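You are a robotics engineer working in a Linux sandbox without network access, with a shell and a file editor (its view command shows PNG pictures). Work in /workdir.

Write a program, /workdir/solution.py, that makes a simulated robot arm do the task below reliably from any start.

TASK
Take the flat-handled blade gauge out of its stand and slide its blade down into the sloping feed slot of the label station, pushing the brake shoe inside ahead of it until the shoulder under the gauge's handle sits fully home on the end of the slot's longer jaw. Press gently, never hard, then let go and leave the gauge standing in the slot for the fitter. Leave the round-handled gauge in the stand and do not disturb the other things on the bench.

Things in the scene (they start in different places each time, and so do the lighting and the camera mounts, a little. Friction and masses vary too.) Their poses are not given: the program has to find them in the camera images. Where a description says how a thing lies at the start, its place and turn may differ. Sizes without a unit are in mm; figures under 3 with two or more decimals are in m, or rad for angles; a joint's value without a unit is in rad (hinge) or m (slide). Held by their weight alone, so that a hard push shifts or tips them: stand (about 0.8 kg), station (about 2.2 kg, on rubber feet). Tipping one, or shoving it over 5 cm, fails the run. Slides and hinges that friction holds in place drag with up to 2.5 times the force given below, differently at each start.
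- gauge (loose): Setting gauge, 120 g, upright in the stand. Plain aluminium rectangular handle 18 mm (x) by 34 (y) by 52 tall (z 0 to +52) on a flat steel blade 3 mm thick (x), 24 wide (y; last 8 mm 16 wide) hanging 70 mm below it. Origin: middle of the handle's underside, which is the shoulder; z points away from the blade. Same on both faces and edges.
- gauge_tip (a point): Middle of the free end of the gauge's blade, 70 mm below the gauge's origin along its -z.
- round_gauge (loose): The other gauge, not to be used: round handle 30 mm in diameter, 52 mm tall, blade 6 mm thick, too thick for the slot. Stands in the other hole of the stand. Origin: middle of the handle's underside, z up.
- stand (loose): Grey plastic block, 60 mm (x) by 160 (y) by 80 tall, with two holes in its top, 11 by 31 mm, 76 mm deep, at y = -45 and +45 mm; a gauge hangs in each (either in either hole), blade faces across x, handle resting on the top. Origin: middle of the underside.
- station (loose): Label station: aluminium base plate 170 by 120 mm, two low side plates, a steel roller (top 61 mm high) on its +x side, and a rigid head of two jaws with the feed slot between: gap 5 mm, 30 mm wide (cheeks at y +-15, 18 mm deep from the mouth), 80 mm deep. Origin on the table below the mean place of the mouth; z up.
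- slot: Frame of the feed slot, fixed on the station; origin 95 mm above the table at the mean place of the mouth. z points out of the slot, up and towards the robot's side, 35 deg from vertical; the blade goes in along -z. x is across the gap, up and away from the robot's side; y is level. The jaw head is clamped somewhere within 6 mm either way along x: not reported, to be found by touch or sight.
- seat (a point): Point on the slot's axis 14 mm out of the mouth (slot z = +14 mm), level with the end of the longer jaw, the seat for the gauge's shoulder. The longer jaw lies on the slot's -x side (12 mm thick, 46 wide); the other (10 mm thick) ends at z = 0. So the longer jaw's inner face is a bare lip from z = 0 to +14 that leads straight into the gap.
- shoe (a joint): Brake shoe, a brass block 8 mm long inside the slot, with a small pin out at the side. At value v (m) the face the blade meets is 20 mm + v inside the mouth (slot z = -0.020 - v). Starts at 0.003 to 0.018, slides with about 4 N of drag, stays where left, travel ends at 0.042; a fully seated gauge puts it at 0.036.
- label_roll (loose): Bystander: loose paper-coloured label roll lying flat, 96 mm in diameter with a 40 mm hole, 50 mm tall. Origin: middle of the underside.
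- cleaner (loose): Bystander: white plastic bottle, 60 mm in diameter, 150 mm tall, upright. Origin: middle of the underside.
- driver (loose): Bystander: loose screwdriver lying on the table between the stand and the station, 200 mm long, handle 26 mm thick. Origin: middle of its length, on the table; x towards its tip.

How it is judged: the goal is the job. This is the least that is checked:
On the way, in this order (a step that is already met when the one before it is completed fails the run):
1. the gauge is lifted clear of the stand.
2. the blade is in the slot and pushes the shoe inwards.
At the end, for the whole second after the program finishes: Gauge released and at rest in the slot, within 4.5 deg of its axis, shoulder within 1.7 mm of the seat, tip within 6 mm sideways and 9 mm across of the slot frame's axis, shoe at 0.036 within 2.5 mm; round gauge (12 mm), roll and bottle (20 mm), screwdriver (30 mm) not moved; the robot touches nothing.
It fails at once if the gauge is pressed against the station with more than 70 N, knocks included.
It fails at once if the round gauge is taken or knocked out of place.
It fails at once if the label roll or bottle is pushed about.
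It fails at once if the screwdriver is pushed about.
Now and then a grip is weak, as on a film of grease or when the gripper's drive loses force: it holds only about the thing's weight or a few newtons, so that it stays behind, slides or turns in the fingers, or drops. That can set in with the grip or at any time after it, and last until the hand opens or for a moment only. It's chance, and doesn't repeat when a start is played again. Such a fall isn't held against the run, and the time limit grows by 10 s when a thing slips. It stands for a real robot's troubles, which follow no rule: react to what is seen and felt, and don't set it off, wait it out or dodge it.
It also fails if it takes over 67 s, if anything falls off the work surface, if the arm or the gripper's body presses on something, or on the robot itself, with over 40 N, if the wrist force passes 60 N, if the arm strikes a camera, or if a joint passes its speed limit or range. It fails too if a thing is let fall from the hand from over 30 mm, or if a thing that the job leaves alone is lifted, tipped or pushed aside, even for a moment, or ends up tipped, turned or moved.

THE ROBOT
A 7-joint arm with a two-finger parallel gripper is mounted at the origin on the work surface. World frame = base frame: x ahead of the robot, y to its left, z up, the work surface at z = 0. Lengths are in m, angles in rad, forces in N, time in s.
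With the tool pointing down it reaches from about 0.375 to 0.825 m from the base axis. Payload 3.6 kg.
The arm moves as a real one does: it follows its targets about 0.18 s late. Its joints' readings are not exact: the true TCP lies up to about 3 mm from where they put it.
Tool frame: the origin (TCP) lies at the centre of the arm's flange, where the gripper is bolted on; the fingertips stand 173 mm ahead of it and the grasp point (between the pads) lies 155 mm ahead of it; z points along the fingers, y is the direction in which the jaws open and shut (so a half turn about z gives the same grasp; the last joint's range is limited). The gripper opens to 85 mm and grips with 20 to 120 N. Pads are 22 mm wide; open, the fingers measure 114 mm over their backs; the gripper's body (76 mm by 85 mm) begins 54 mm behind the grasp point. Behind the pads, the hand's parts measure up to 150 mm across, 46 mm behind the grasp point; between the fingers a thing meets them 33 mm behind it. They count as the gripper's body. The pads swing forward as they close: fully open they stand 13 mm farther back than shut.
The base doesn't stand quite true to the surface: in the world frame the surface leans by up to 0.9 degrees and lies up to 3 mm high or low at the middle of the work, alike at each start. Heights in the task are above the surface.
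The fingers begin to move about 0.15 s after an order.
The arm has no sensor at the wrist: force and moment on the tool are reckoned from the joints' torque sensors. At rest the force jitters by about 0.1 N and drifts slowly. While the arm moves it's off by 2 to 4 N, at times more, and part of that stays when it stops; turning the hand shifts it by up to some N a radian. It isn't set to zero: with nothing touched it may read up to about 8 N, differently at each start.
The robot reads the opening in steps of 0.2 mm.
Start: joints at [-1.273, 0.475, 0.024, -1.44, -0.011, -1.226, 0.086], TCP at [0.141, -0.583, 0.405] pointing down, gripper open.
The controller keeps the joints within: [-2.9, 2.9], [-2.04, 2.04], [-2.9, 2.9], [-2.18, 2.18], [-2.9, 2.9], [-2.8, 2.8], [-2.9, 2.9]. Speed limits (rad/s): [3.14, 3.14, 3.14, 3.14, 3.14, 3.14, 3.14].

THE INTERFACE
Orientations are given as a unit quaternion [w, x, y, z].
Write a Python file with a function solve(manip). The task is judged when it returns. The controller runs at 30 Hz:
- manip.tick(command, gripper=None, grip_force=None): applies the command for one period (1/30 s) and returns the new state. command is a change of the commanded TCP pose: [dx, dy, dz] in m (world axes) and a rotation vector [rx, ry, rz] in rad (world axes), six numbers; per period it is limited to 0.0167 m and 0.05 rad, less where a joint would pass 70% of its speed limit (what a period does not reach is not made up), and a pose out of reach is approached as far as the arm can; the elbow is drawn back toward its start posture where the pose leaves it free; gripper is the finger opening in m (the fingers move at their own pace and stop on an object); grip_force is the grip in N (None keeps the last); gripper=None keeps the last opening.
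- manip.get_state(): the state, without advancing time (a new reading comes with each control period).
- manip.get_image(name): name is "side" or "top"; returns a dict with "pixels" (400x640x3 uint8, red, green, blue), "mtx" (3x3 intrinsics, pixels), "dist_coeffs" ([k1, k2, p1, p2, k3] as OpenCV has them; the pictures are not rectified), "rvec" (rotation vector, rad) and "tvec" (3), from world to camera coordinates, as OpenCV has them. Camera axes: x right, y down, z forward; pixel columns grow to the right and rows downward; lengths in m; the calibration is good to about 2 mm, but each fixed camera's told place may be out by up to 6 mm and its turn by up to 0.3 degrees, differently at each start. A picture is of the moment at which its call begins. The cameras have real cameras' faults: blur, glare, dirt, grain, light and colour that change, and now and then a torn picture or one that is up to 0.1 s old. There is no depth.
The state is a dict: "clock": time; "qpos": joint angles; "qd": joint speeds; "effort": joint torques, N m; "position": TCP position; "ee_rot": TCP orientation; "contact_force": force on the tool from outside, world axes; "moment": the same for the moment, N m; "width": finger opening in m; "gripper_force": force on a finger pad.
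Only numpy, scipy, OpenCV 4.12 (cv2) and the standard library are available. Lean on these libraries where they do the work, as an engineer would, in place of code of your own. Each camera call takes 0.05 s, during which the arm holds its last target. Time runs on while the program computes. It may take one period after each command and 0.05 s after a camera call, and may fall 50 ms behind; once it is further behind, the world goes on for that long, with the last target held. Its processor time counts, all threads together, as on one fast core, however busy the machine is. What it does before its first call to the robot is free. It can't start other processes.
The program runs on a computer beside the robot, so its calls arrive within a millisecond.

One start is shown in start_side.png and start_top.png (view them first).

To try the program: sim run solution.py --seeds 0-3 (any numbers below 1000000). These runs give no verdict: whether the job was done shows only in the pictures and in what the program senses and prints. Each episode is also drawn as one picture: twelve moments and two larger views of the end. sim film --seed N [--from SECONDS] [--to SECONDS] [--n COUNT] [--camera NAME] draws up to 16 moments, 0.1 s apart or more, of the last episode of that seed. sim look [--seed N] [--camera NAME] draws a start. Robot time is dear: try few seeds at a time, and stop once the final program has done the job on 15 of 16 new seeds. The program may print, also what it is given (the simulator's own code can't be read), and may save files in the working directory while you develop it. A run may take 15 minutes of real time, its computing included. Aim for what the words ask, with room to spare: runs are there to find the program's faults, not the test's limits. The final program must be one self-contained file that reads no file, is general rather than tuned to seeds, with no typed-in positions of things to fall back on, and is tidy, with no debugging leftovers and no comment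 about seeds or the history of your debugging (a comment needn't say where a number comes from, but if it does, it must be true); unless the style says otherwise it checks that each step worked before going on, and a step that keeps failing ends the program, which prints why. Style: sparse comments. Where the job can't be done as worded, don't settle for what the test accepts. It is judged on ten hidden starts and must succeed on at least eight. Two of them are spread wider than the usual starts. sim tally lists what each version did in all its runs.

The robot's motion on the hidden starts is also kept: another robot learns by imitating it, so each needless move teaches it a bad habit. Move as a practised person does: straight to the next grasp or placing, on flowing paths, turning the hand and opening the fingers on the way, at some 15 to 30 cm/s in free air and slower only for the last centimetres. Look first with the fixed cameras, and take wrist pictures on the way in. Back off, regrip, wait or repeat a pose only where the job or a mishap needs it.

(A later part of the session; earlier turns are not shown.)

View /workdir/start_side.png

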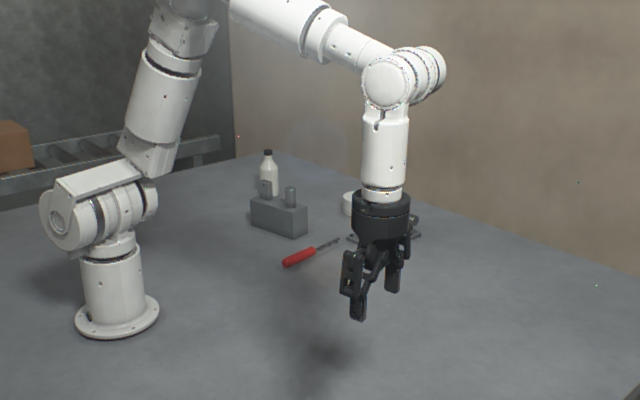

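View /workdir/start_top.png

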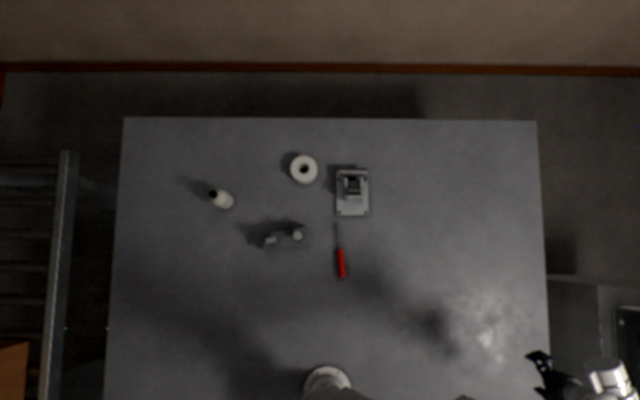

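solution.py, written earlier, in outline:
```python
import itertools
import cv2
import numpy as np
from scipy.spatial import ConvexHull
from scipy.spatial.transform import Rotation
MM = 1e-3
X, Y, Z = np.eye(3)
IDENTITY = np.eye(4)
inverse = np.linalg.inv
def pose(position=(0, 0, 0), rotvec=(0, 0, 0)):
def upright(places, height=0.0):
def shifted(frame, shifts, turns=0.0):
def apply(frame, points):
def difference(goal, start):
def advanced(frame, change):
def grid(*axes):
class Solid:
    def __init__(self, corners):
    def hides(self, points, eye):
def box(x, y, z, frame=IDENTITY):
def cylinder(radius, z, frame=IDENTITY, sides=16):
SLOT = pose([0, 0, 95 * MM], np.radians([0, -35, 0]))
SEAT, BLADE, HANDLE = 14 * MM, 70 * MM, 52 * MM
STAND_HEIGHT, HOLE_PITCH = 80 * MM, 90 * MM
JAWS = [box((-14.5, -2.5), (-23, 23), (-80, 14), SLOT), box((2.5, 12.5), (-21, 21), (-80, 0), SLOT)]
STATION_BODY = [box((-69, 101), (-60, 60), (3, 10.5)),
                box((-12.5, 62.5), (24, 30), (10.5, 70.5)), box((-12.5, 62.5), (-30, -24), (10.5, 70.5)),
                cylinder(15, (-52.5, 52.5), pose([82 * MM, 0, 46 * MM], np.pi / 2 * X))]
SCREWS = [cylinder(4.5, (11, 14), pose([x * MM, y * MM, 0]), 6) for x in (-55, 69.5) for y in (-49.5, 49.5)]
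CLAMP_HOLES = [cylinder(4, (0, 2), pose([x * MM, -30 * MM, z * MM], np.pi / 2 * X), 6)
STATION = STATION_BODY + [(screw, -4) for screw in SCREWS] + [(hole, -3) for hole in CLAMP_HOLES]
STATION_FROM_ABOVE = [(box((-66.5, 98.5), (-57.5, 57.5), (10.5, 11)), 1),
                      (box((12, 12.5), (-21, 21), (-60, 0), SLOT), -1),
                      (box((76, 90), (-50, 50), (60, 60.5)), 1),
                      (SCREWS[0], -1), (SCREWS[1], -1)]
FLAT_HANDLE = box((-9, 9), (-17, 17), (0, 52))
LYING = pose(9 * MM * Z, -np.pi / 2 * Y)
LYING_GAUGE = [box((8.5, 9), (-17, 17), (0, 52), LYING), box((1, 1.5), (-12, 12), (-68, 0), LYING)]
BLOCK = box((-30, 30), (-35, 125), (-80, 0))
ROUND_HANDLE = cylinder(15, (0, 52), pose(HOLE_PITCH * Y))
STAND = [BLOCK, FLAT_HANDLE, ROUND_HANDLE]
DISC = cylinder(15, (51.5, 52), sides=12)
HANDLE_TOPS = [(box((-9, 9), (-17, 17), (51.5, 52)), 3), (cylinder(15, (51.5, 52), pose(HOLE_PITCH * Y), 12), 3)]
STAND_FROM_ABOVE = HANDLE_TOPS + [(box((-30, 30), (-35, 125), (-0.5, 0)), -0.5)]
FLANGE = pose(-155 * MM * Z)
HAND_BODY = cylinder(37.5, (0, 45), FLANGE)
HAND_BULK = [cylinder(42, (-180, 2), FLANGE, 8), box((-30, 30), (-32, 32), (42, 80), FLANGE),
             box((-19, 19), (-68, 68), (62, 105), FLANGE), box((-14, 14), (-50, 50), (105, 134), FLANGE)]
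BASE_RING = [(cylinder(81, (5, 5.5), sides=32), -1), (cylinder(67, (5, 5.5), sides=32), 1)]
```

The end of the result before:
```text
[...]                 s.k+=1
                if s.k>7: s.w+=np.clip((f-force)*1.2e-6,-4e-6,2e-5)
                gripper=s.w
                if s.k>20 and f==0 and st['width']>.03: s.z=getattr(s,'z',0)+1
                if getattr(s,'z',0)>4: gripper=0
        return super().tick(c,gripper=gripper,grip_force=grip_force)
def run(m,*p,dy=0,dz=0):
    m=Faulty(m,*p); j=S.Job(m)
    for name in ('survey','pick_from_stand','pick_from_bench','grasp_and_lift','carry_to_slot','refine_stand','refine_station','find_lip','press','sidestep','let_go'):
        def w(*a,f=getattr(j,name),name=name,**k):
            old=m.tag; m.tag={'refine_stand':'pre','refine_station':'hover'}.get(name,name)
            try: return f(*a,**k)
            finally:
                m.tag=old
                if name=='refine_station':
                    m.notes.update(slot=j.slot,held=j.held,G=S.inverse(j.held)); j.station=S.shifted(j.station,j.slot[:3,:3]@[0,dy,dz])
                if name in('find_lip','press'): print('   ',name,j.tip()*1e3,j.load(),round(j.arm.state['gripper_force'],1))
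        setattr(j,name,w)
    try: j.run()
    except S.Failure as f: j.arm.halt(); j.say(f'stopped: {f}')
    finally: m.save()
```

```bash
cd /workdir && cat -n solution.py | sed -n 895,1000p; cat rec.py lg.py t16.py t22.py; ls pics | tail -20; sim --help
```

View /workdir/pics/film_34_13.png

```text
   895	    def insert(self):
   896	        slide, swing = self.refine_station()
   897	        self.check_grip()
   898	        if slide or swing:
   899	            self.say(f"the gauge has slid {slide / MM:.0f} mm and swung {np.degrees(swing):.0f} deg in the fingers")
   900	            self.held = self.held @ pose(-slide * Z)
   901	        self.enter_slot(swing if swing > 0.07 else 0.0)
   902	        self.push_home()
   903	
   904	    def let_go(self):
   905	        arm = self.arm
   906	        arm.opening, self.held = OPEN, None
   907	        self.relax()
   908	        self.open_fingers()
   909	        if arm.width < 41 * MM:
   910	            raise Failure("the fingers do not open")
   911	        arm.move(arm.target @ pose(-0.08 * Z), speed=0.18)
   912	        arm.run()
   913	        arm.wait(LAG)
   914	
   915	    def run(self):
   916	        self.survey()
   917	        pick = self.pick_from_stand
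   918	        for _ in range(4):
   919	            try:
   920	                pick()
   921	                self.carry_to_slot()
   922	                self.insert()
   923	                break
   924	            except Dropped:
   925	                self.say("the gauge is not in the fingers")
   926	                over_hole = np.linalg.norm((self.arm.hand - self.stand)[:2, 3]) < 15 * MM
   927	                pick = self.pick_from_stand if over_hole and self.held is not None else self.pick_from_bench
   928	                self.held = None
   929	        else:
   930	            raise Failure("the gauge was lost again and again")
   931	        self.let_go()
   932	        self.say("done: the gauge stands in the slot")
   933	
   934	
   935	def solve(manip):
   936	    job = Job(manip)
   937	    try:
   938	        job.run()
   939	    except Failure as failure:
   940	        job.arm.halt()
   941	        job.say(f"stopped: {failure}")
import pickle,numpy as np
class Rec:
    def __init__(s,m): s.m=m; s.log=[]; s.im=[]; s.notes={}; s.tag=''
    def get_state(s): return s.m.get_state()
    def tick(s,c,**k):
        st=s.m.tick(c,**k); s.log.append((s.tag,np.array(c),st)); return st
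    def get_image(s,n):
        st=s.m.get_state(); r=s.m.get_image(n); s.im.append((n,s.tag,st,r)); return r
    def save(s):
        key='%.0f'%(1e6*abs(s.im[0][3]['tvec'][1])); print('key',key)
        pickle.dump(dict(log=s.log,im=s.im,notes=s.notes),open(f'/workdir/d/r_{key}.pkl','wb'))
from arm import *
import pickle,sys
np.set_printoptions(precision=1,suppress=True,linewidth=200)
def tcp(s): return pose(s['position'],Rotation.from_quat(s['ee_rot'],scalar_first=True).as_rotvec())
if __name__=='__main__':
  o=pickle.load(open(f'd/r_{sys.argv[1]}.pkl','rb')); slot=o['notes']['slot']; R=slot[:3,:3]; held=inverse(o['notes']['G'])
  T=tcp(o['im'][0][2])
  for k,(tag,c,s) in enumerate(o['log']):
    T=advanced(T,c)
    if tag in sys.argv[2].split(',') and k%int(sys.argv[3])==0:
        f=lambda T:(inverse(slot)@T@inverse(FLANGE)@held@pose(-.07*Z))[:3,3]*1e3
        print(tag,f"{s['clock']:.2f}",f(T),f(tcp(s)),s['contact_force']@R,(s['moment']@R*10),round(s['width']*1e3,1),round(s['gripper_force']))
from pl import *
ims=[]
for key in sys.argv[1:]:
    o=pickle.load(open(f'd/r_{key}.pkl','rb')); N=o['notes']; slot=N['slot']; R=slot[:3,:3]
    L=o['log']; k0=[l[0] for l in L].index('hover'); L=L[k0:]
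    t=np.array([l[2]['clock'] for l in L]); tags=[l[0] for l in L]
    F=np.array([l[2]['contact_force'] for l in L]); F-=F[5:25].mean(0); P=np.array([(inverse(slot)@tcp(l[2])@inverse(FLANGE)@N['held']@pose(-.07*Z))[:3,3]*1e3 for l in L])
    ims+=[plot(t,F@R,tags,'F '+key,lim=(-12,30),H=180,W=1500),plot(t,P*[1,1,.2],tags,'tip (z/5)',H=170,lim=(-15,15),W=1500)]
cv2.imwrite('d/a.png',np.vstack(ims))
from solution import *
import pickle,dev
from lg import tcp
ims=[]
for key in '589208 586519 578358'.split():
    o=pickle.load(open(f'd/r_{key}.pkl','rb')); N=o['notes']; x=[x for x in o['im'] if x[1]=='hover'][-1]
    L=SideLook(x[3],tcp(x[2])@inverse(FLANGE),x[2]['width'],N['held']); st=shifted(N['slot']@inverse(SLOT),L.error); g=L.hand@N['held']
    L.view.pixel=lambda p:np.ravel(L.view.project([p]))
    ims.append(dev.draw(L.view,[(Outline(L.view,STATION+JAWS,st,spacing=.005),st),(Outline(L.view,dev.GAUGE,g,L.screens,spacing=.005),g)],st[:3,3]+[0,0,.12],r=58,z=5))
cv2.imwrite('d/b.png',np.hstack(ims))
look_81.png
look_82.png
look_83.png
look_84.png
look_85.png
look_86.png
look_87.png
look_88.png
look_89.png
look_9.png
look_90.png
look_91.png
look_92.png
look_93.png
look_94.png
look_95.png
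look_96.png
look_97.png
look_98.png
look_99.png
usage: sim [-h] {run,look,film,tally} ...

positional arguments:
  {run,look,film,tally}

options:
  -h, --help            show this help message and exit
```

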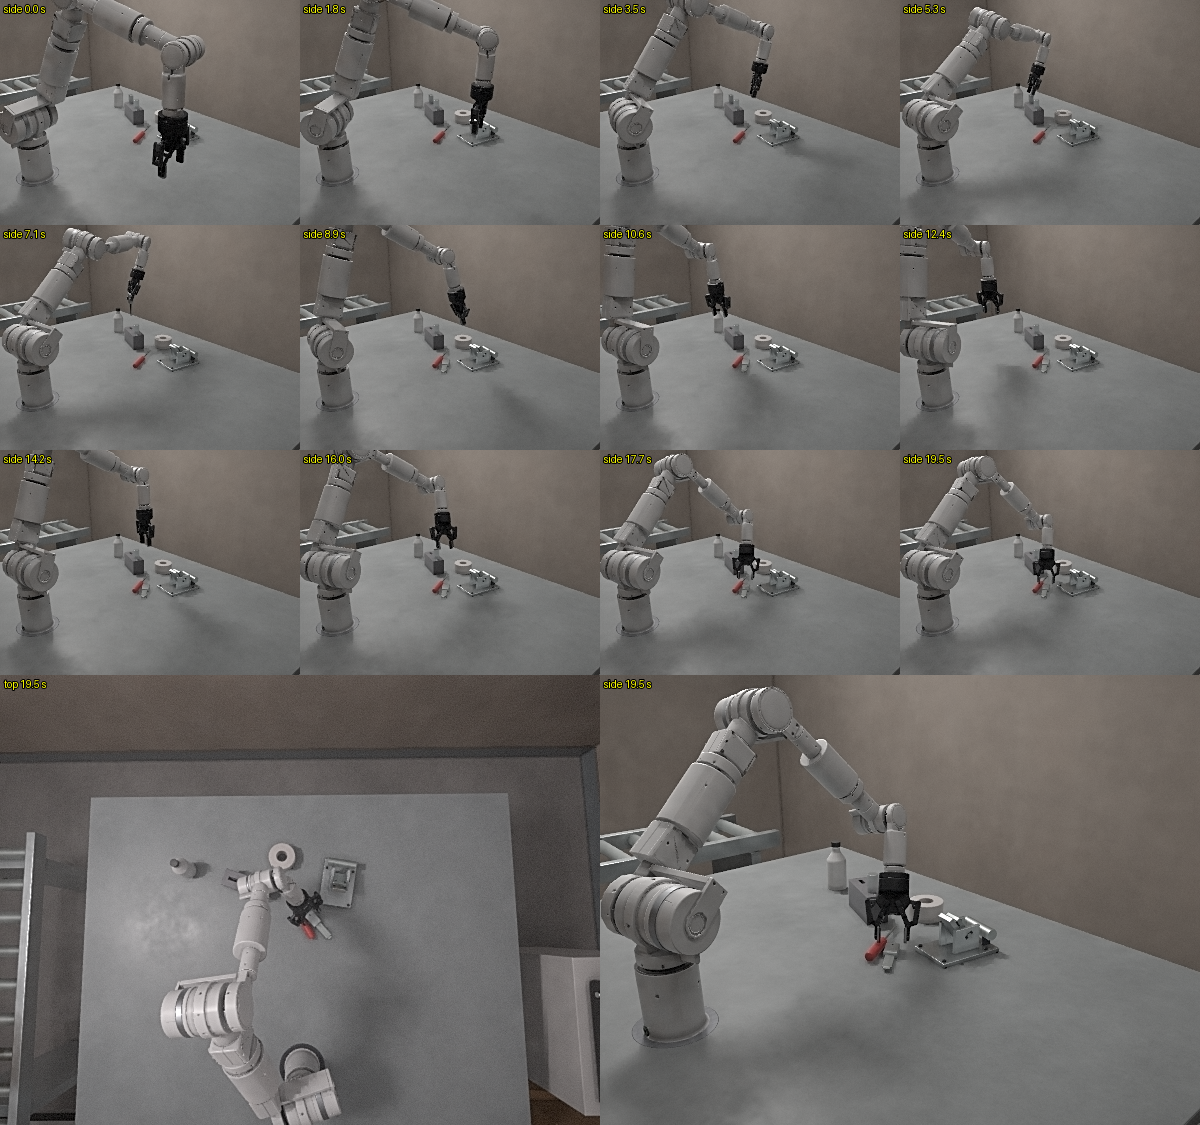

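```bash
cd /workdir && cat dev.py | head -40; cat > t30.py <<'E'
from solution import *
import pickle,dev,sys,time
from lg import tcp
np.set_printoptions(precision=3,suppress=True,linewidth=200)
ims=[]
for key in sys.argv[1:]:
    o=pickle.load(open(f'd/r_{key}.pkl','rb'))
    tops=[x for x in o['im'] if x[0]=='top']
    bg=View([x[3] for x in tops[:3]],.5)
    row=[]
    for k in range(3,len(tops),3):
        v=View([x[3] for x in tops[k:k+3]],.5,bg)
        L=[l for l in o['log'] if l[0]=='pick_from_bench']
        lost=(tcp(L[0][2])@inverse(FLANGE))[:3,3]
        t=time.time(); g,s=find_fallen(v,lost,0); print(key,k,lost,g[:3,3],g[:3,2],s,time.time()-t)
        im=tops[k][3]['pixels'][:,:,::-1].copy(); Zm=4
        im=cv2.resize(im,None,fx=Zm,fy=Zm,interpolation=cv2.INTER_CUBIC); d=cv2.cvtColor(cv2.resize(v.grey.clip(0,255).astype(np.uint8),None,fx=Zm,fy=Zm),cv2.COLOR_GRAY2BGR)
        ol=Outline(v,LYING_GAUGE,g@inverse(LYING))
        for u,w in zip(*v.project(ol.points,g@inverse(LYING))): cv2.circle(d,(int((u+.5)*Zm),int((w+.5)*Zm)),1,(0,255,0),-1)
        u,w=np.ravel(v.project([lost*[1,1,0]])).astype(int)*Zm
        ims.append(np.hstack([a[w-220:w+220,u-280:u+280] for a in (im,d)]))
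cv2.imwrite('d/b.png',np.vstack(ims))
E
python t30.py 586519 598674
cat > t31.py <<'E'
from solution import *
import pickle,sys
from lg import tcp
np.set_printoptions(precision=1,suppress=True,linewidth=200)
o=pickle.load(open(f'd/r_{sys.argv[1]}.pkl','rb')); a,b,n=map(float,sys.argv[2:5]); T=tcp(o['im'][0][2])
for k,(tag,c,s) in enumerate(o['log']):
    T=advanced(T,c)
    if a<=s['clock']<=b and k%n==0: print(tag[:10],f"{s['clock']:.2f}",(T@inverse(FLANGE))[:3,3]*1e3,(tcp(s)@inverse(FLANGE))[:3,3]*1e3,np.array(s['contact_force']),round(s['width']*1e3,1),round(s['gripper_force'],1))
E
python t31.py 598674 17 20 3
```

View /workdir/d/b.png

```text
from vis import *
import pickle
TILT=np.radians(35)
SLOT=pose([0,0,.095],[0,-TILT,0])
def station(g,h=0):
    H=SLOT@pose([h*MM,0,0])
    return [box((g['px']-85,g['px']+85),(-60,60),(g['pz0'],g['pz1'])),
      box((g['sx0'],g['sx1']),(g['sy0'],g['sy1']),(g['pz1'],g['sz'])),
      box((g['sx0'],g['sx1']),(-g['sy0'],-g['sy1']),(g['pz1'],g['sz'])),
      cylinder(g['rr'],(-g['rl'],g['rl']),pose([g['rx']*MM,0,(61-g['rr'])*MM],[np.pi/2,0,0])),
      box((-14.5,-2.5),(-23,23),(-80,14),H),box((2.5,12.5),(-g['jw'],g['jw']),(-80,0),H)]
G=dict(px=10,pz0=3,pz1=11,sx0=-15,sx1=55,sy0=26,sy1=34,sz=70,rr=14,rl=50,rx=80,jw=23)
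def flat(p): p=np.atleast_2d(p); return pose(np.c_[p[:,:2],0*p[:,0]],p[:,2:3]*Z)
def draw(view,items,c,r=45,z=6):
    u,v=np.round(view.pixel(c)).astype(int)
    g=cv2.getRectSubPix(view.grey,(2*r+1,2*r+1),(float(u),float(v))); g=(g-g.min())/(g.max()-g.min())*255
    im=cv2.cvtColor(cv2.resize(g,None,fx=z,fy=z,interpolation=cv2.INTER_CUBIC).clip(0,255).astype(np.uint8),8)
    for o,T in items:
        for a,b in zip(*view.project(o.points,T)):
            cv2.circle(im,(int((a-u+r+.5)*z),int((b-v+r+.5)*z)),1,(0,0,255),-1)
    return im
def tile(ims,n): 
    ims=list(ims)
    while len(ims)%n: ims.append(ims[0]*0)
    return np.vstack([np.hstack(ims[i:i+n]) for i in range(0,len(ims),n)])
def load(i):
    o=pickle.load(open(f'd/c{i}.pkl','rb'))['im']
    return View([o[k][3] for k in(0,2,3)],.5),View([o[k][3] for k in(9,11)],.6),o
def onplane(view,uv,z):
    d=inverse(view.world)[:3,:3]@np.r_[cv2.undistortPoints(np.array([[uv]],float),view.mtx,view.dist).ravel(),1]
    return view.eye+d*(z-view.eye[2])/d[2]
586519 3 [0.504 0.221 0.232] [0.405 0.217 0.009] [-0.929  0.37   0.   ] 1.652786002120071 0.11435914039611816
586519 6 [0.504 0.221 0.232] [0.405 0.217 0.009] [-0.873  0.487  0.   ] 1.5554245569302403 0.11093902587890625
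586519 9 [0.504 0.221 0.232] [0.406 0.218 0.009] [-0.818  0.575  0.   ] 1.576534247788815 0.10661864280700684
598674 3 [ 0.562 -0.122  0.235] [ 0.511 -0.057  0.009] [0.736 0.677 0.   ] 1.796810297511478 0.10284900665283203
pick_from_ 17.04 [531.3 -35.4 161.1] [532.7 -32.3 191.8] [ 1.2  5.7 -0.1] 58.0 0.0
pick_from_ 17.14 [531.3 -35.4 141.5] [532.3 -33.2 174.8] [1.5 6.  1.4] 58.0 0.0
pick_from_ 17.24 [531.3 -35.4 121.9] [532.3 -33.4 156.1] [0.2 6.5 1.2] 58.0 0.0
pick_from_ 17.34 [531.3 -35.4 102.3] [532.3 -33.5 136.8] [ 1.9  4.6 -0.2] 58.0 0.0
pick_from_ 17.44 [531.3 -35.4  82.7] [532.3 -33.5 117.3] [2.2 5.7 1.8] 58.0 0.0
pick_from_ 17.54 [531.3 -35.4  64.5] [532.3 -33.5  97.8] [1.4 3.8 1.1] 58.0 0.0
pick_from_ 17.64 [531.3 -35.4  51.2] [532.2 -33.5  78.9] [2.2 4.8 0.4] 58.0 0.0
pick_from_ 17.74 [531.3 -35.4  44.8] [531.9 -33.6  62.9] [ 1.9  4.5 -0.3] 58.0 0.0
pick_from_ 17.84 [531.3 -35.4  43.5] [531.5 -34.   52.2] [-1.6  5.5  0.7] 58.0 0.0
pick_from_ 17.94 [531.3 -35.4  43.4] [531.4 -34.3  47. ] [1.5 5.1 2.8] 58.0 0.0
pick_from_ 18.04 [531.3 -35.4  42.3] [531.7 -34.5  45.3] [1.1 6.6 6.8] 58.0 2.7
pick_from_ 18.14 [531.3 -35.4  43.2] [531.8 -34.8  44.7] [ 4.9  8.4 17.1] 58.0 7.6
```

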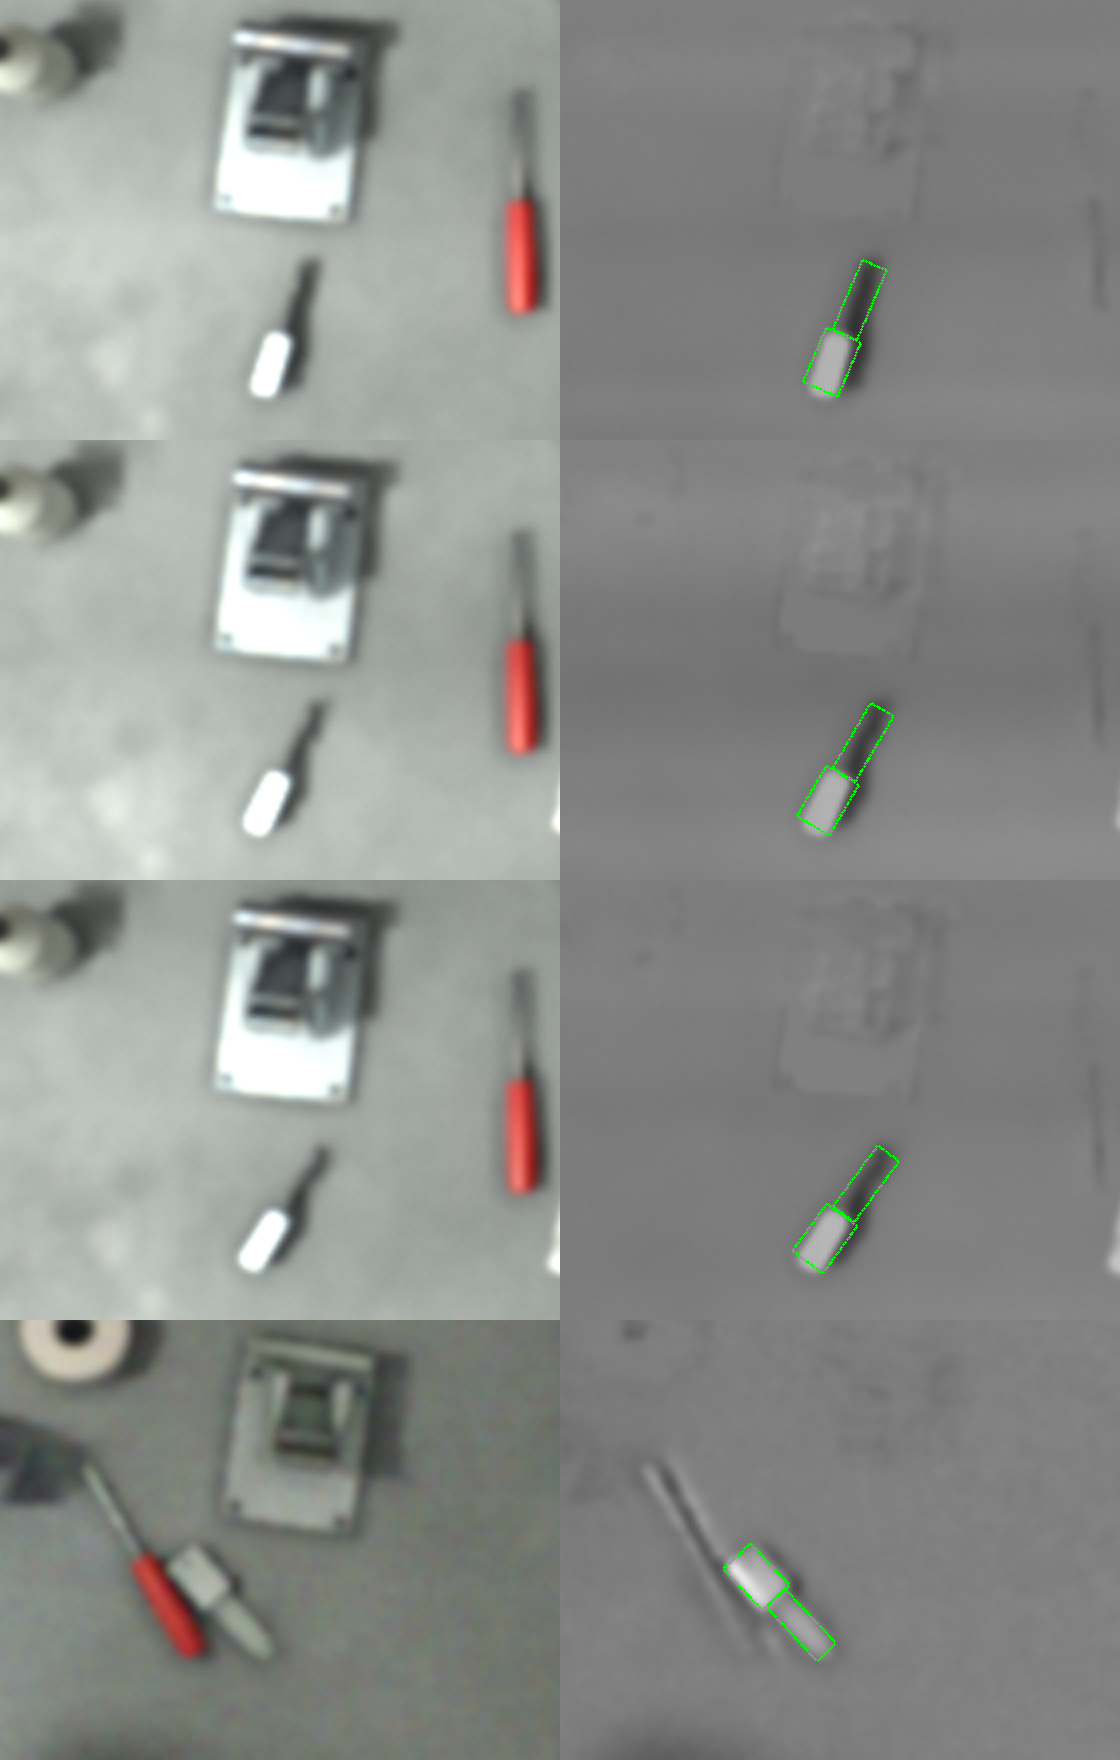

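```bash
cd /workdir && python t16.py 578358 && python - <<'E'
from solution import *
import pickle
from lg import tcp
np.set_printoptions(precision=1,suppress=True,linewidth=200)
o=pickle.load(open('d/r_578358.pkl','rb')); N=o['notes']; slot=N['slot']; R=slot[:3,:3]
for k,(tag,c,s) in enumerate(o['log']):
    if s['clock']>9 and k%5==0: print(tag[:8],f"{s['clock']:.2f}",(inverse(slot)@tcp(s)@inverse(FLANGE)@N['held']@pose(-.07*Z))[:3,3]*1e3,np.array(s['contact_force'])@R,round(s['width']*1e3,1),round(s['gripper_force'],1))
E
sim film --seed 14 --from 9 --n 12 --camera side
```

```text
hover 9.11 [14.2 -1.8 62.4] [ 0.6  0.3 -2.4] 32.8 109.1
find_lip 9.38 [16.9  2.2 55.6] [-0.6  0.4 -1.8] 32.8 109.1
find_lip 9.54 [15.7  1.6 49.6] [-0.1  1.8 -2.4] 32.8 109.1
find_lip 9.71 [13.2 -0.9 41.1] [-0.3 -0.6 -0. ] 32.8 109.1
find_lip 9.88 [10.8 -2.2 30.5] [ 0.1  0.3 -2.8] 32.8 109.1
find_lip 10.04 [12.7 -1.  20.2] [ 0.7  1.8 -3.2] 32.8 109.1
find_lip 10.21 [13.7 -0.6 11.7] [ 0.1 -0.9 -1.4] 32.8 109.1
find_lip 10.38 [14.  -0.6  8. ] [-1.1  0.3 -1.5] 32.8 109.1
find_lip 10.54 [15.2 -1.5  7.4] [ 0.3 -0.5 -1. ] 32.8 109.1
find_lip 10.71 [11.4 -0.1  6.2] [ 0.4  0.5 -2.4] 32.8 109.1
find_lip 10.88 [6.7 0.5 5.3] [ 2.2  2.3 -1.8] 32.8 109.1
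find_lip 11.04 [ 2.8 -0.4  5.6] [ 0.3  2.1 -3.1] 32.8 109.1
find_lip 11.21 [ 0.3 -0.8  6.5] [-0.9  1.2 -2.9] 32.8 109.1
find_lip 11.38 [-2.4 -0.9  7. ] [-0.1  0.1 -3.8] 32.8 109.1
find_lip 11.54 [-4.8 -1.   7. ] [ 2.4 -0.4 -0.9] 32.8 109.1
press 11.71 [-4.8 -0.3  6.4] [ 2.7 -0.2 -2.6] 32.8 109.0
press 11.88 [-4.8  1.8  6.1] [ 2.1 -0.  -2.9] 32.8 109.0
press 12.04 [-4.9  1.4  4.4] [ 2.6  0.9 -2.5] 32.8 109.1
press 12.21 [-5.2 -0.4  0.5] [ 3.   1.1 -1.1] 32.8 109.1
press 12.38 [-6.7 -1.6 -3.3] [ 2.9  1.1 -0.3] 33.8 10.3
press 12.54 [-7.  -2.2 -7. ] [ 3.5  0.8 -2.5] 33.8 9.5
press 12.71 [ -7.1  -1.7 -10.7] [ 2.8  0.5 -1.2] 34.0 6.3
press 12.88 [ -7.5  -0.9 -15.1] [ 1.   2.1 -1.1] 34.0 3.5
press 13.04 [ -6.6  -0.8 -20.7] [ 0.1  1.2 -2. ] 34.0 2.4
press 13.21 [ -6.   -0.8 -26.6] [ 0.3  1.5 -1.5] 34.0 1.8
press 13.38 [ -5.6  -0.8 -32.4] [-0.1  1.7 -1.7] 34.0 1.5
press 13.54 [ -5.8  -1.9 -37.2] [0.3 2.7 8.2] 34.0 4.7
press 13.71 [ -5.8  -2.4 -42.7] [2.3 1.4 6.6] 34.0 5.0
press 13.88 [ -5.9  -2.4 -48.3] [0.8 2.7 8.4] 34.0 4.4
press 14.04 [ -5.9  -2.4 -51.7] [2.2 2.  6.4] 34.0 4.3
press 14.21 [ -5.9  -2.5 -53.5] [1.5 3.9 6.4] 34.0 4.4
press 14.38 [ -5.9  -2.6 -54.9] [2.9 3.8 8.5] 34.0 5.3
press 14.54 [ -5.9  -2.7 -56.1] [0.9 3.8 8.9] 34.2 5.4
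press 14.71 [ -5.9  -2.8 -57.7] [ 2.1  2.2 10.1] 34.2 4.8
press 14.88 [ -5.9  -2.8 -59.3] [2.1 2.2 7.5] 34.2 4.2
press 15.04 [ -5.9  -2.8 -60.9] [1.5 1.4 7.4] 34.2 3.6
press 15.21 [ -5.9  -2.8 -62.5] [1.2 0.6 6.5] 34.2 3.1
 15.38 [ -5.9  -2.7 -63.9] [1.  0.8 3.9] 34.2 2.3
 15.54 [ -4.6  -3.2 -63.8] [ 1.9 -0.2 -1. ] 45.0 0.0
 15.71 [ -5.3  -3.1 -63.6] [ 1.2 -0.8 -0.4] 48.1 0.0
 15.88 [ -6.5  -3.  -62.8] [-0.   2.  -0.2] 48.1 0.0
 16.04 [ -4.4  -3.6 -56.7] [ 1.1  2.2 -2. ] 48.1 0.0
 16.21 [ -4.6  -3.1 -51.8] [ 1.4  0.  -1.1] 48.1 0.0
 16.38 [ -5.   -2.9 -50.4] [ 1.  -1.7 -2.3] 48.1 0.0
 16.54 [ -5.3  -3.  -50. ] [ 1.1 -1.8 -1.7] 48.1 0.0
 16.71 [ -5.5  -2.7 -49.8] [ 4.7  2.6 11.1] 32.9 79.3
press 16.88 [ -5.3  -2.6 -49.6] [ 1.4 -0.4  1.7] 32.6 109.3
press 17.04 [ -4.7  -2.1 -49.9] [ 2.3  0.7 -0.7] 34.0 4.6
press 17.21 [ -4.6  -2.1 -51.2] [ 2.2  0.5 -0.1] 34.0 3.2
press 17.38 [ -6.4  -2.1 -53.5] [1.4 1.2 0. ] 34.0 3.2
press 17.54 [ -6.5  -2.1 -55.5] [ 2.1  0.3 -0.2] 34.0 3.0
press 17.71 [ -5.8  -2.2 -57.3] [0.5 2.1 0.2] 34.0 3.0
press 17.88 [ -5.7  -2.3 -58.8] [-0.5  2.6 -0.1] 34.0 3.5
press 18.04 [ -5.7  -2.6 -60.3] [-0.3  2.6 -0.5] 34.0 3.2
press 18.21 [ -5.7  -2.9 -61.7] [ 0.6  2.3 -0.7] 34.2 3.2
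press 18.38 [ -5.8  -3.2 -63.1] [ 0.7  3.5 -1.2] 34.5 3.2
 18.54 [ -5.6  -3.5 -63.7] [ 1.3  2.9 -1.7] 34.7 3.2
 18.71 [ -5.7  -5.8 -63.1] [ 1.8 -0.7 -1. ] 48.1 0.0
 18.88 [ -6.4  -7.6 -62.5] [ 2.5  0.1 -0.7] 48.1 0.0
 19.04 [ -6.2  -8.4 -59.4] [ 0.4 -0.4 -1.9] 48.1 0.0
 19.21 [ -4.7  -5.1 -53.8] [ 0.5 -0.4 -1.4] 48.1 0.0
 19.38 [ -4.6  -3.8 -50.8] [ 2.1  1.8 -0.6] 48.1 0.0
 19.54 [ -5.   -3.6 -50.2] [ 2.5  0.8 -1.3] 48.1 0.0
 19.71 [ -5.2  -3.6 -50. ] [ 2.2  1.2 -1.3] 46.6 0.0
press 19.88 [ -5.   -3.  -49.7] [-0.1  1.1  0.5] 32.6 109.1
press 20.04 [ -4.9  -2.1 -49.8] [-0.3  1.6  4.1] 32.6 110.4
press 20.21 [ -4.2  -2.1 -50.1] [-0.   2.7  1. ] 33.6 23.5
press 20.38 [ -4.7  -2.1 -52.2] [1.2 0.4 2.2] 33.6 23.4
press 20.54 [ -6.1  -2.1 -54.5] [1.5 2.6 2.4] 33.6 23.4
press 20.71 [ -5.7  -2.1 -56.4] [2.4 3.7 1. ] 33.6 23.2
press 20.88 [ -5.2  -2.1 -58.1] [1.6 3.3 1.6] 33.6 22.9
press 21.04 [ -5.1  -2.3 -59.6] [2.4 2.6 2. ] 33.6 22.9
press 21.21 [ -5.2  -2.4 -61.1] [2.3 4.8 2.1] 33.6 23.0
press 21.38 [ -5.4  -2.5 -62.5] [2.8 6.1 1.5] 33.6 23.2
 21.54 [ -5.7  -2.6 -63.5] [2.8 5.1 1.5] 33.6 23.5
 21.71 [ -5.4  -5.1 -63. ] [ 3.7 -0.7  0.1] 44.5 0.0
 21.88 [ -6.7  -8.5 -62.1] [ 1.9 -0.3 -1.5] 48.1 0.0
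 22.04 [ -6.9  -6.5 -61.9] [-0.   0.7 -1.1] 48.1 0.0
 22.21 [ -4.4  -4.9 -56.3] [ 1.5  1.4 -2.3] 48.1 0.0
 22.38 [ -4.3  -3.6 -51.6] [ 2.3 -0.2 -0.5] 48.1 0.0
 22.54 [ -4.6  -3.1 -50.3] [ 1.1  0.4 -1.1] 48.1 0.0
 22.71 [ -4.8  -2.9 -50.1] [ 1.9  0.6 -1.7] 48.1 0.0
 22.88 [ -4.9  -2.7 -49.9] [ 5.4  3.9 11.4] 32.9 79.0
press 23.04 [ -4.8  -2.6 -49.7] [2.2 1.3 0.8] 32.6 109.2
press 23.21 [ -4.8  -2.6 -49.7] [2.3 1.2 1.1] 32.6 109.2
press 23.38 [ -4.7  -2.6 -49.7] [1.6 2.  2.4] 32.6 109.2
press 23.54 [ -4.8  -2.7 -49.9] [ 4.3  4.9 15.9] 32.6 110.9
let_go 23.71 [ -4.8  -2.7 -49.9] [ 4.2  4.8 15.7] 32.6 110.8
let_go 23.88 [ -5.1  -2.6 -50.2] [-0.3  0.2  0.9] 48.2 0.0
let_go 24.04 [ -5.1  -2.6 -50.1] [ 1.3  0.6 -0.4] 58.0 0.0
let_go 24.21 [ -5.   -1.3 -45.9] [ 0.4  0.8 -4.4] 58.0 0.0
let_go 24.38 [  3.   -2.3 -27.8] [ 0.4  1.  -3.2] 58.0 0.0
let_go 24.54 [13.1 -3.2 -2.9] [ 1.2  0.2 -1.7] 58.0 0.0
let_go 24.71 [20.3 -3.5 16.4] [ 0.5  0.9 -1.5] 58.0 0.0
let_go 24.88 [22.5 -3.2 23.7] [2.4 0.7 0. ] 58.0 0.0
picture: /workdir/pics/part_0_14.png
```

View /workdir/pics/part_0_14.png

```bash
cd /workdir && sim tally | tail -40; python - <<'E'
import glob,pickle,numpy as np
for f in sorted(glob.glob('d/r_*.pkl')):
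    o=pickle.load(open(f,'rb')); L=o['log']
    g=np.array([l[2]['gripper_force'] for l in L]); w=np.array([l[2]['width'] for l in L]); t=np.array([l[2]['clock'] for l in L])
    k=np.nonzero(g>60)[0]
    if len(k): 
        s=g[k[0]+3:k[-1]-1]; print(f,round(t[k[0]],1),round(t[k[-1]],1),s.min().round(1),(s<60).sum(), round(t[-1],1))
E
```

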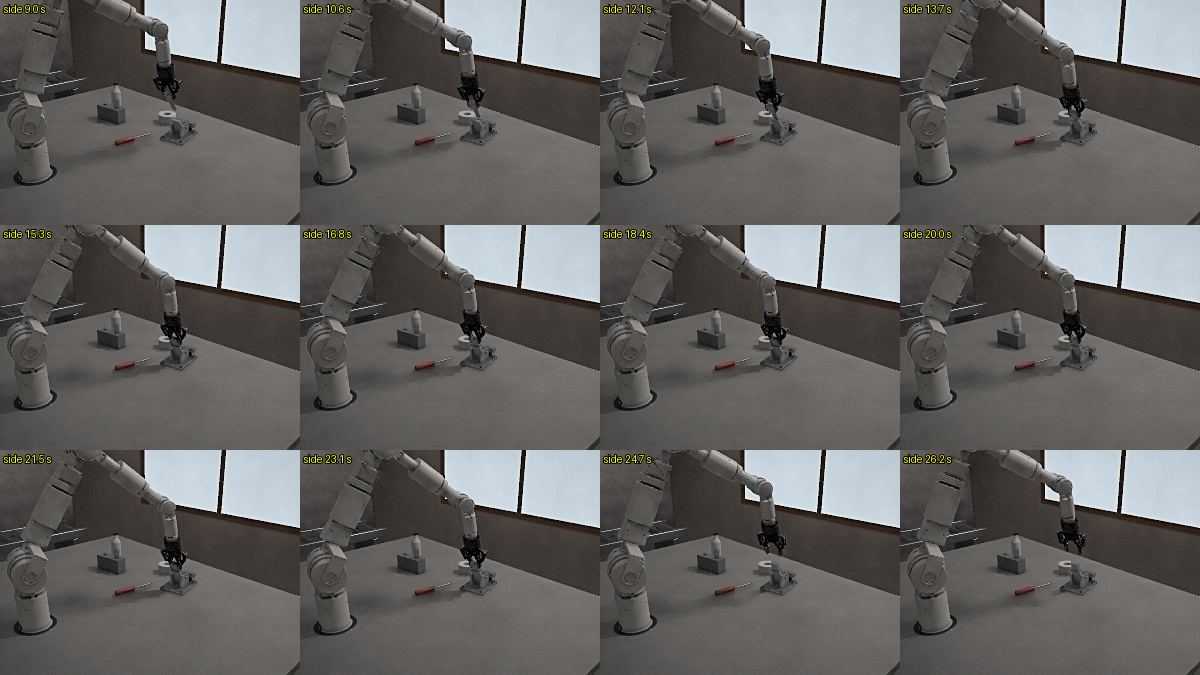

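```text
version 1, cap.py: 2 runs, on seeds 0-1; peak wrist force 0 N, highest fall 0 mm, largest shift of a thing to be left alone 0 mm
version 2, cap.py: 6 runs, on seeds 0-5; peak wrist force 3 N, highest fall 0 mm, largest shift of a thing to be left alone 0 mm
version 3, probe.py: 2 runs, on seeds 0-1; peak wrist force 46 N, highest fall 0 mm, largest shift of a thing to be left alone 0 mm
version 4, probe.py: 8 runs, on seeds 2-9; peak wrist force 35 N, highest fall 44 mm, largest shift of a thing to be left alone 2 mm
version 5, probe.py: 6 runs, on seeds 8-13; peak wrist force 30 N, highest fall 0 mm, largest shift of a thing to be left alone 0 mm
version 6, p3.py: 1 runs, on seeds 13; peak wrist force 27 N, highest fall 0 mm, largest shift of a thing to be left alone 0 mm
version 7, p4.py: 1 runs, on seeds 10; peak wrist force 29 N, highest fall 0 mm, largest shift of a thing to be left alone 0 mm
version 8, f0.py: 4 runs, on seeds 14-17; peak wrist force 24 N, highest fall 0 mm, largest shift of a thing to be left alone 0 mm
version 9, fa.py: 1 runs, on seeds 15; peak wrist force 6 N, highest fall 62 mm, largest shift of a thing to be left alone 0 mm
version 10, fb.py: 1 runs, on seeds 17; peak wrist force 42 N, highest fall 120 mm, largest shift of a thing to be left alone 0 mm
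version 11, fc.py: 1 runs, on seeds 14; peak wrist force 18 N, highest fall 0 mm, largest shift of a thing to be left alone 0 mm
version 12, fd.py: 1 runs, on seeds 13; peak wrist force 22 N, highest fall 149 mm, largest shift of a thing to be left alone 13 mm
The program as it stands hasn't run.
d/r_577905.pkl 4.2 16.0 108.9 0 17.3
d/r_578358.pkl 6.0 23.7 0.0 301 24.9
d/r_583008.pkl 5.6 16.7 109.0 0 18.1
d/r_586519.pkl 4.4 38.3 0.0 940 38.3
d/r_589208.pkl 4.1 4.4 108.9 0 8.5
d/r_592040.pkl 5.9 18.9 108.9 0 20.3
d/r_598388.pkl 4.2 16.1 108.8 0 17.3
d/r_598567.pkl 5.5 17.3 108.9 0 18.7
d/r_598674.pkl 6.0 7.9 109.0 0 18.2
d/r_599215.pkl 4.8 15.9 108.8 0 17.1
d/r_599527.pkl 5.4 20.3 109.0 0 21.9
d/r_601032.pkl 5.6 17.1 109.0 0 18.3
d/r_603697.pkl 4.9 19.6 108.7 0 21.2
d/r_604496.pkl 4.6 17.2 109.0 0 18.6
d/r_605328.pkl 4.3 17.2 109.0 0 18.6
d/r_606159.pkl 4.3 16.2 108.9 0 17.6
d/r_609811.pkl 5.8 16.0 108.9 0 17.2
d/r_610317.pkl 5.0 16.4 108.8 0 17.7
```

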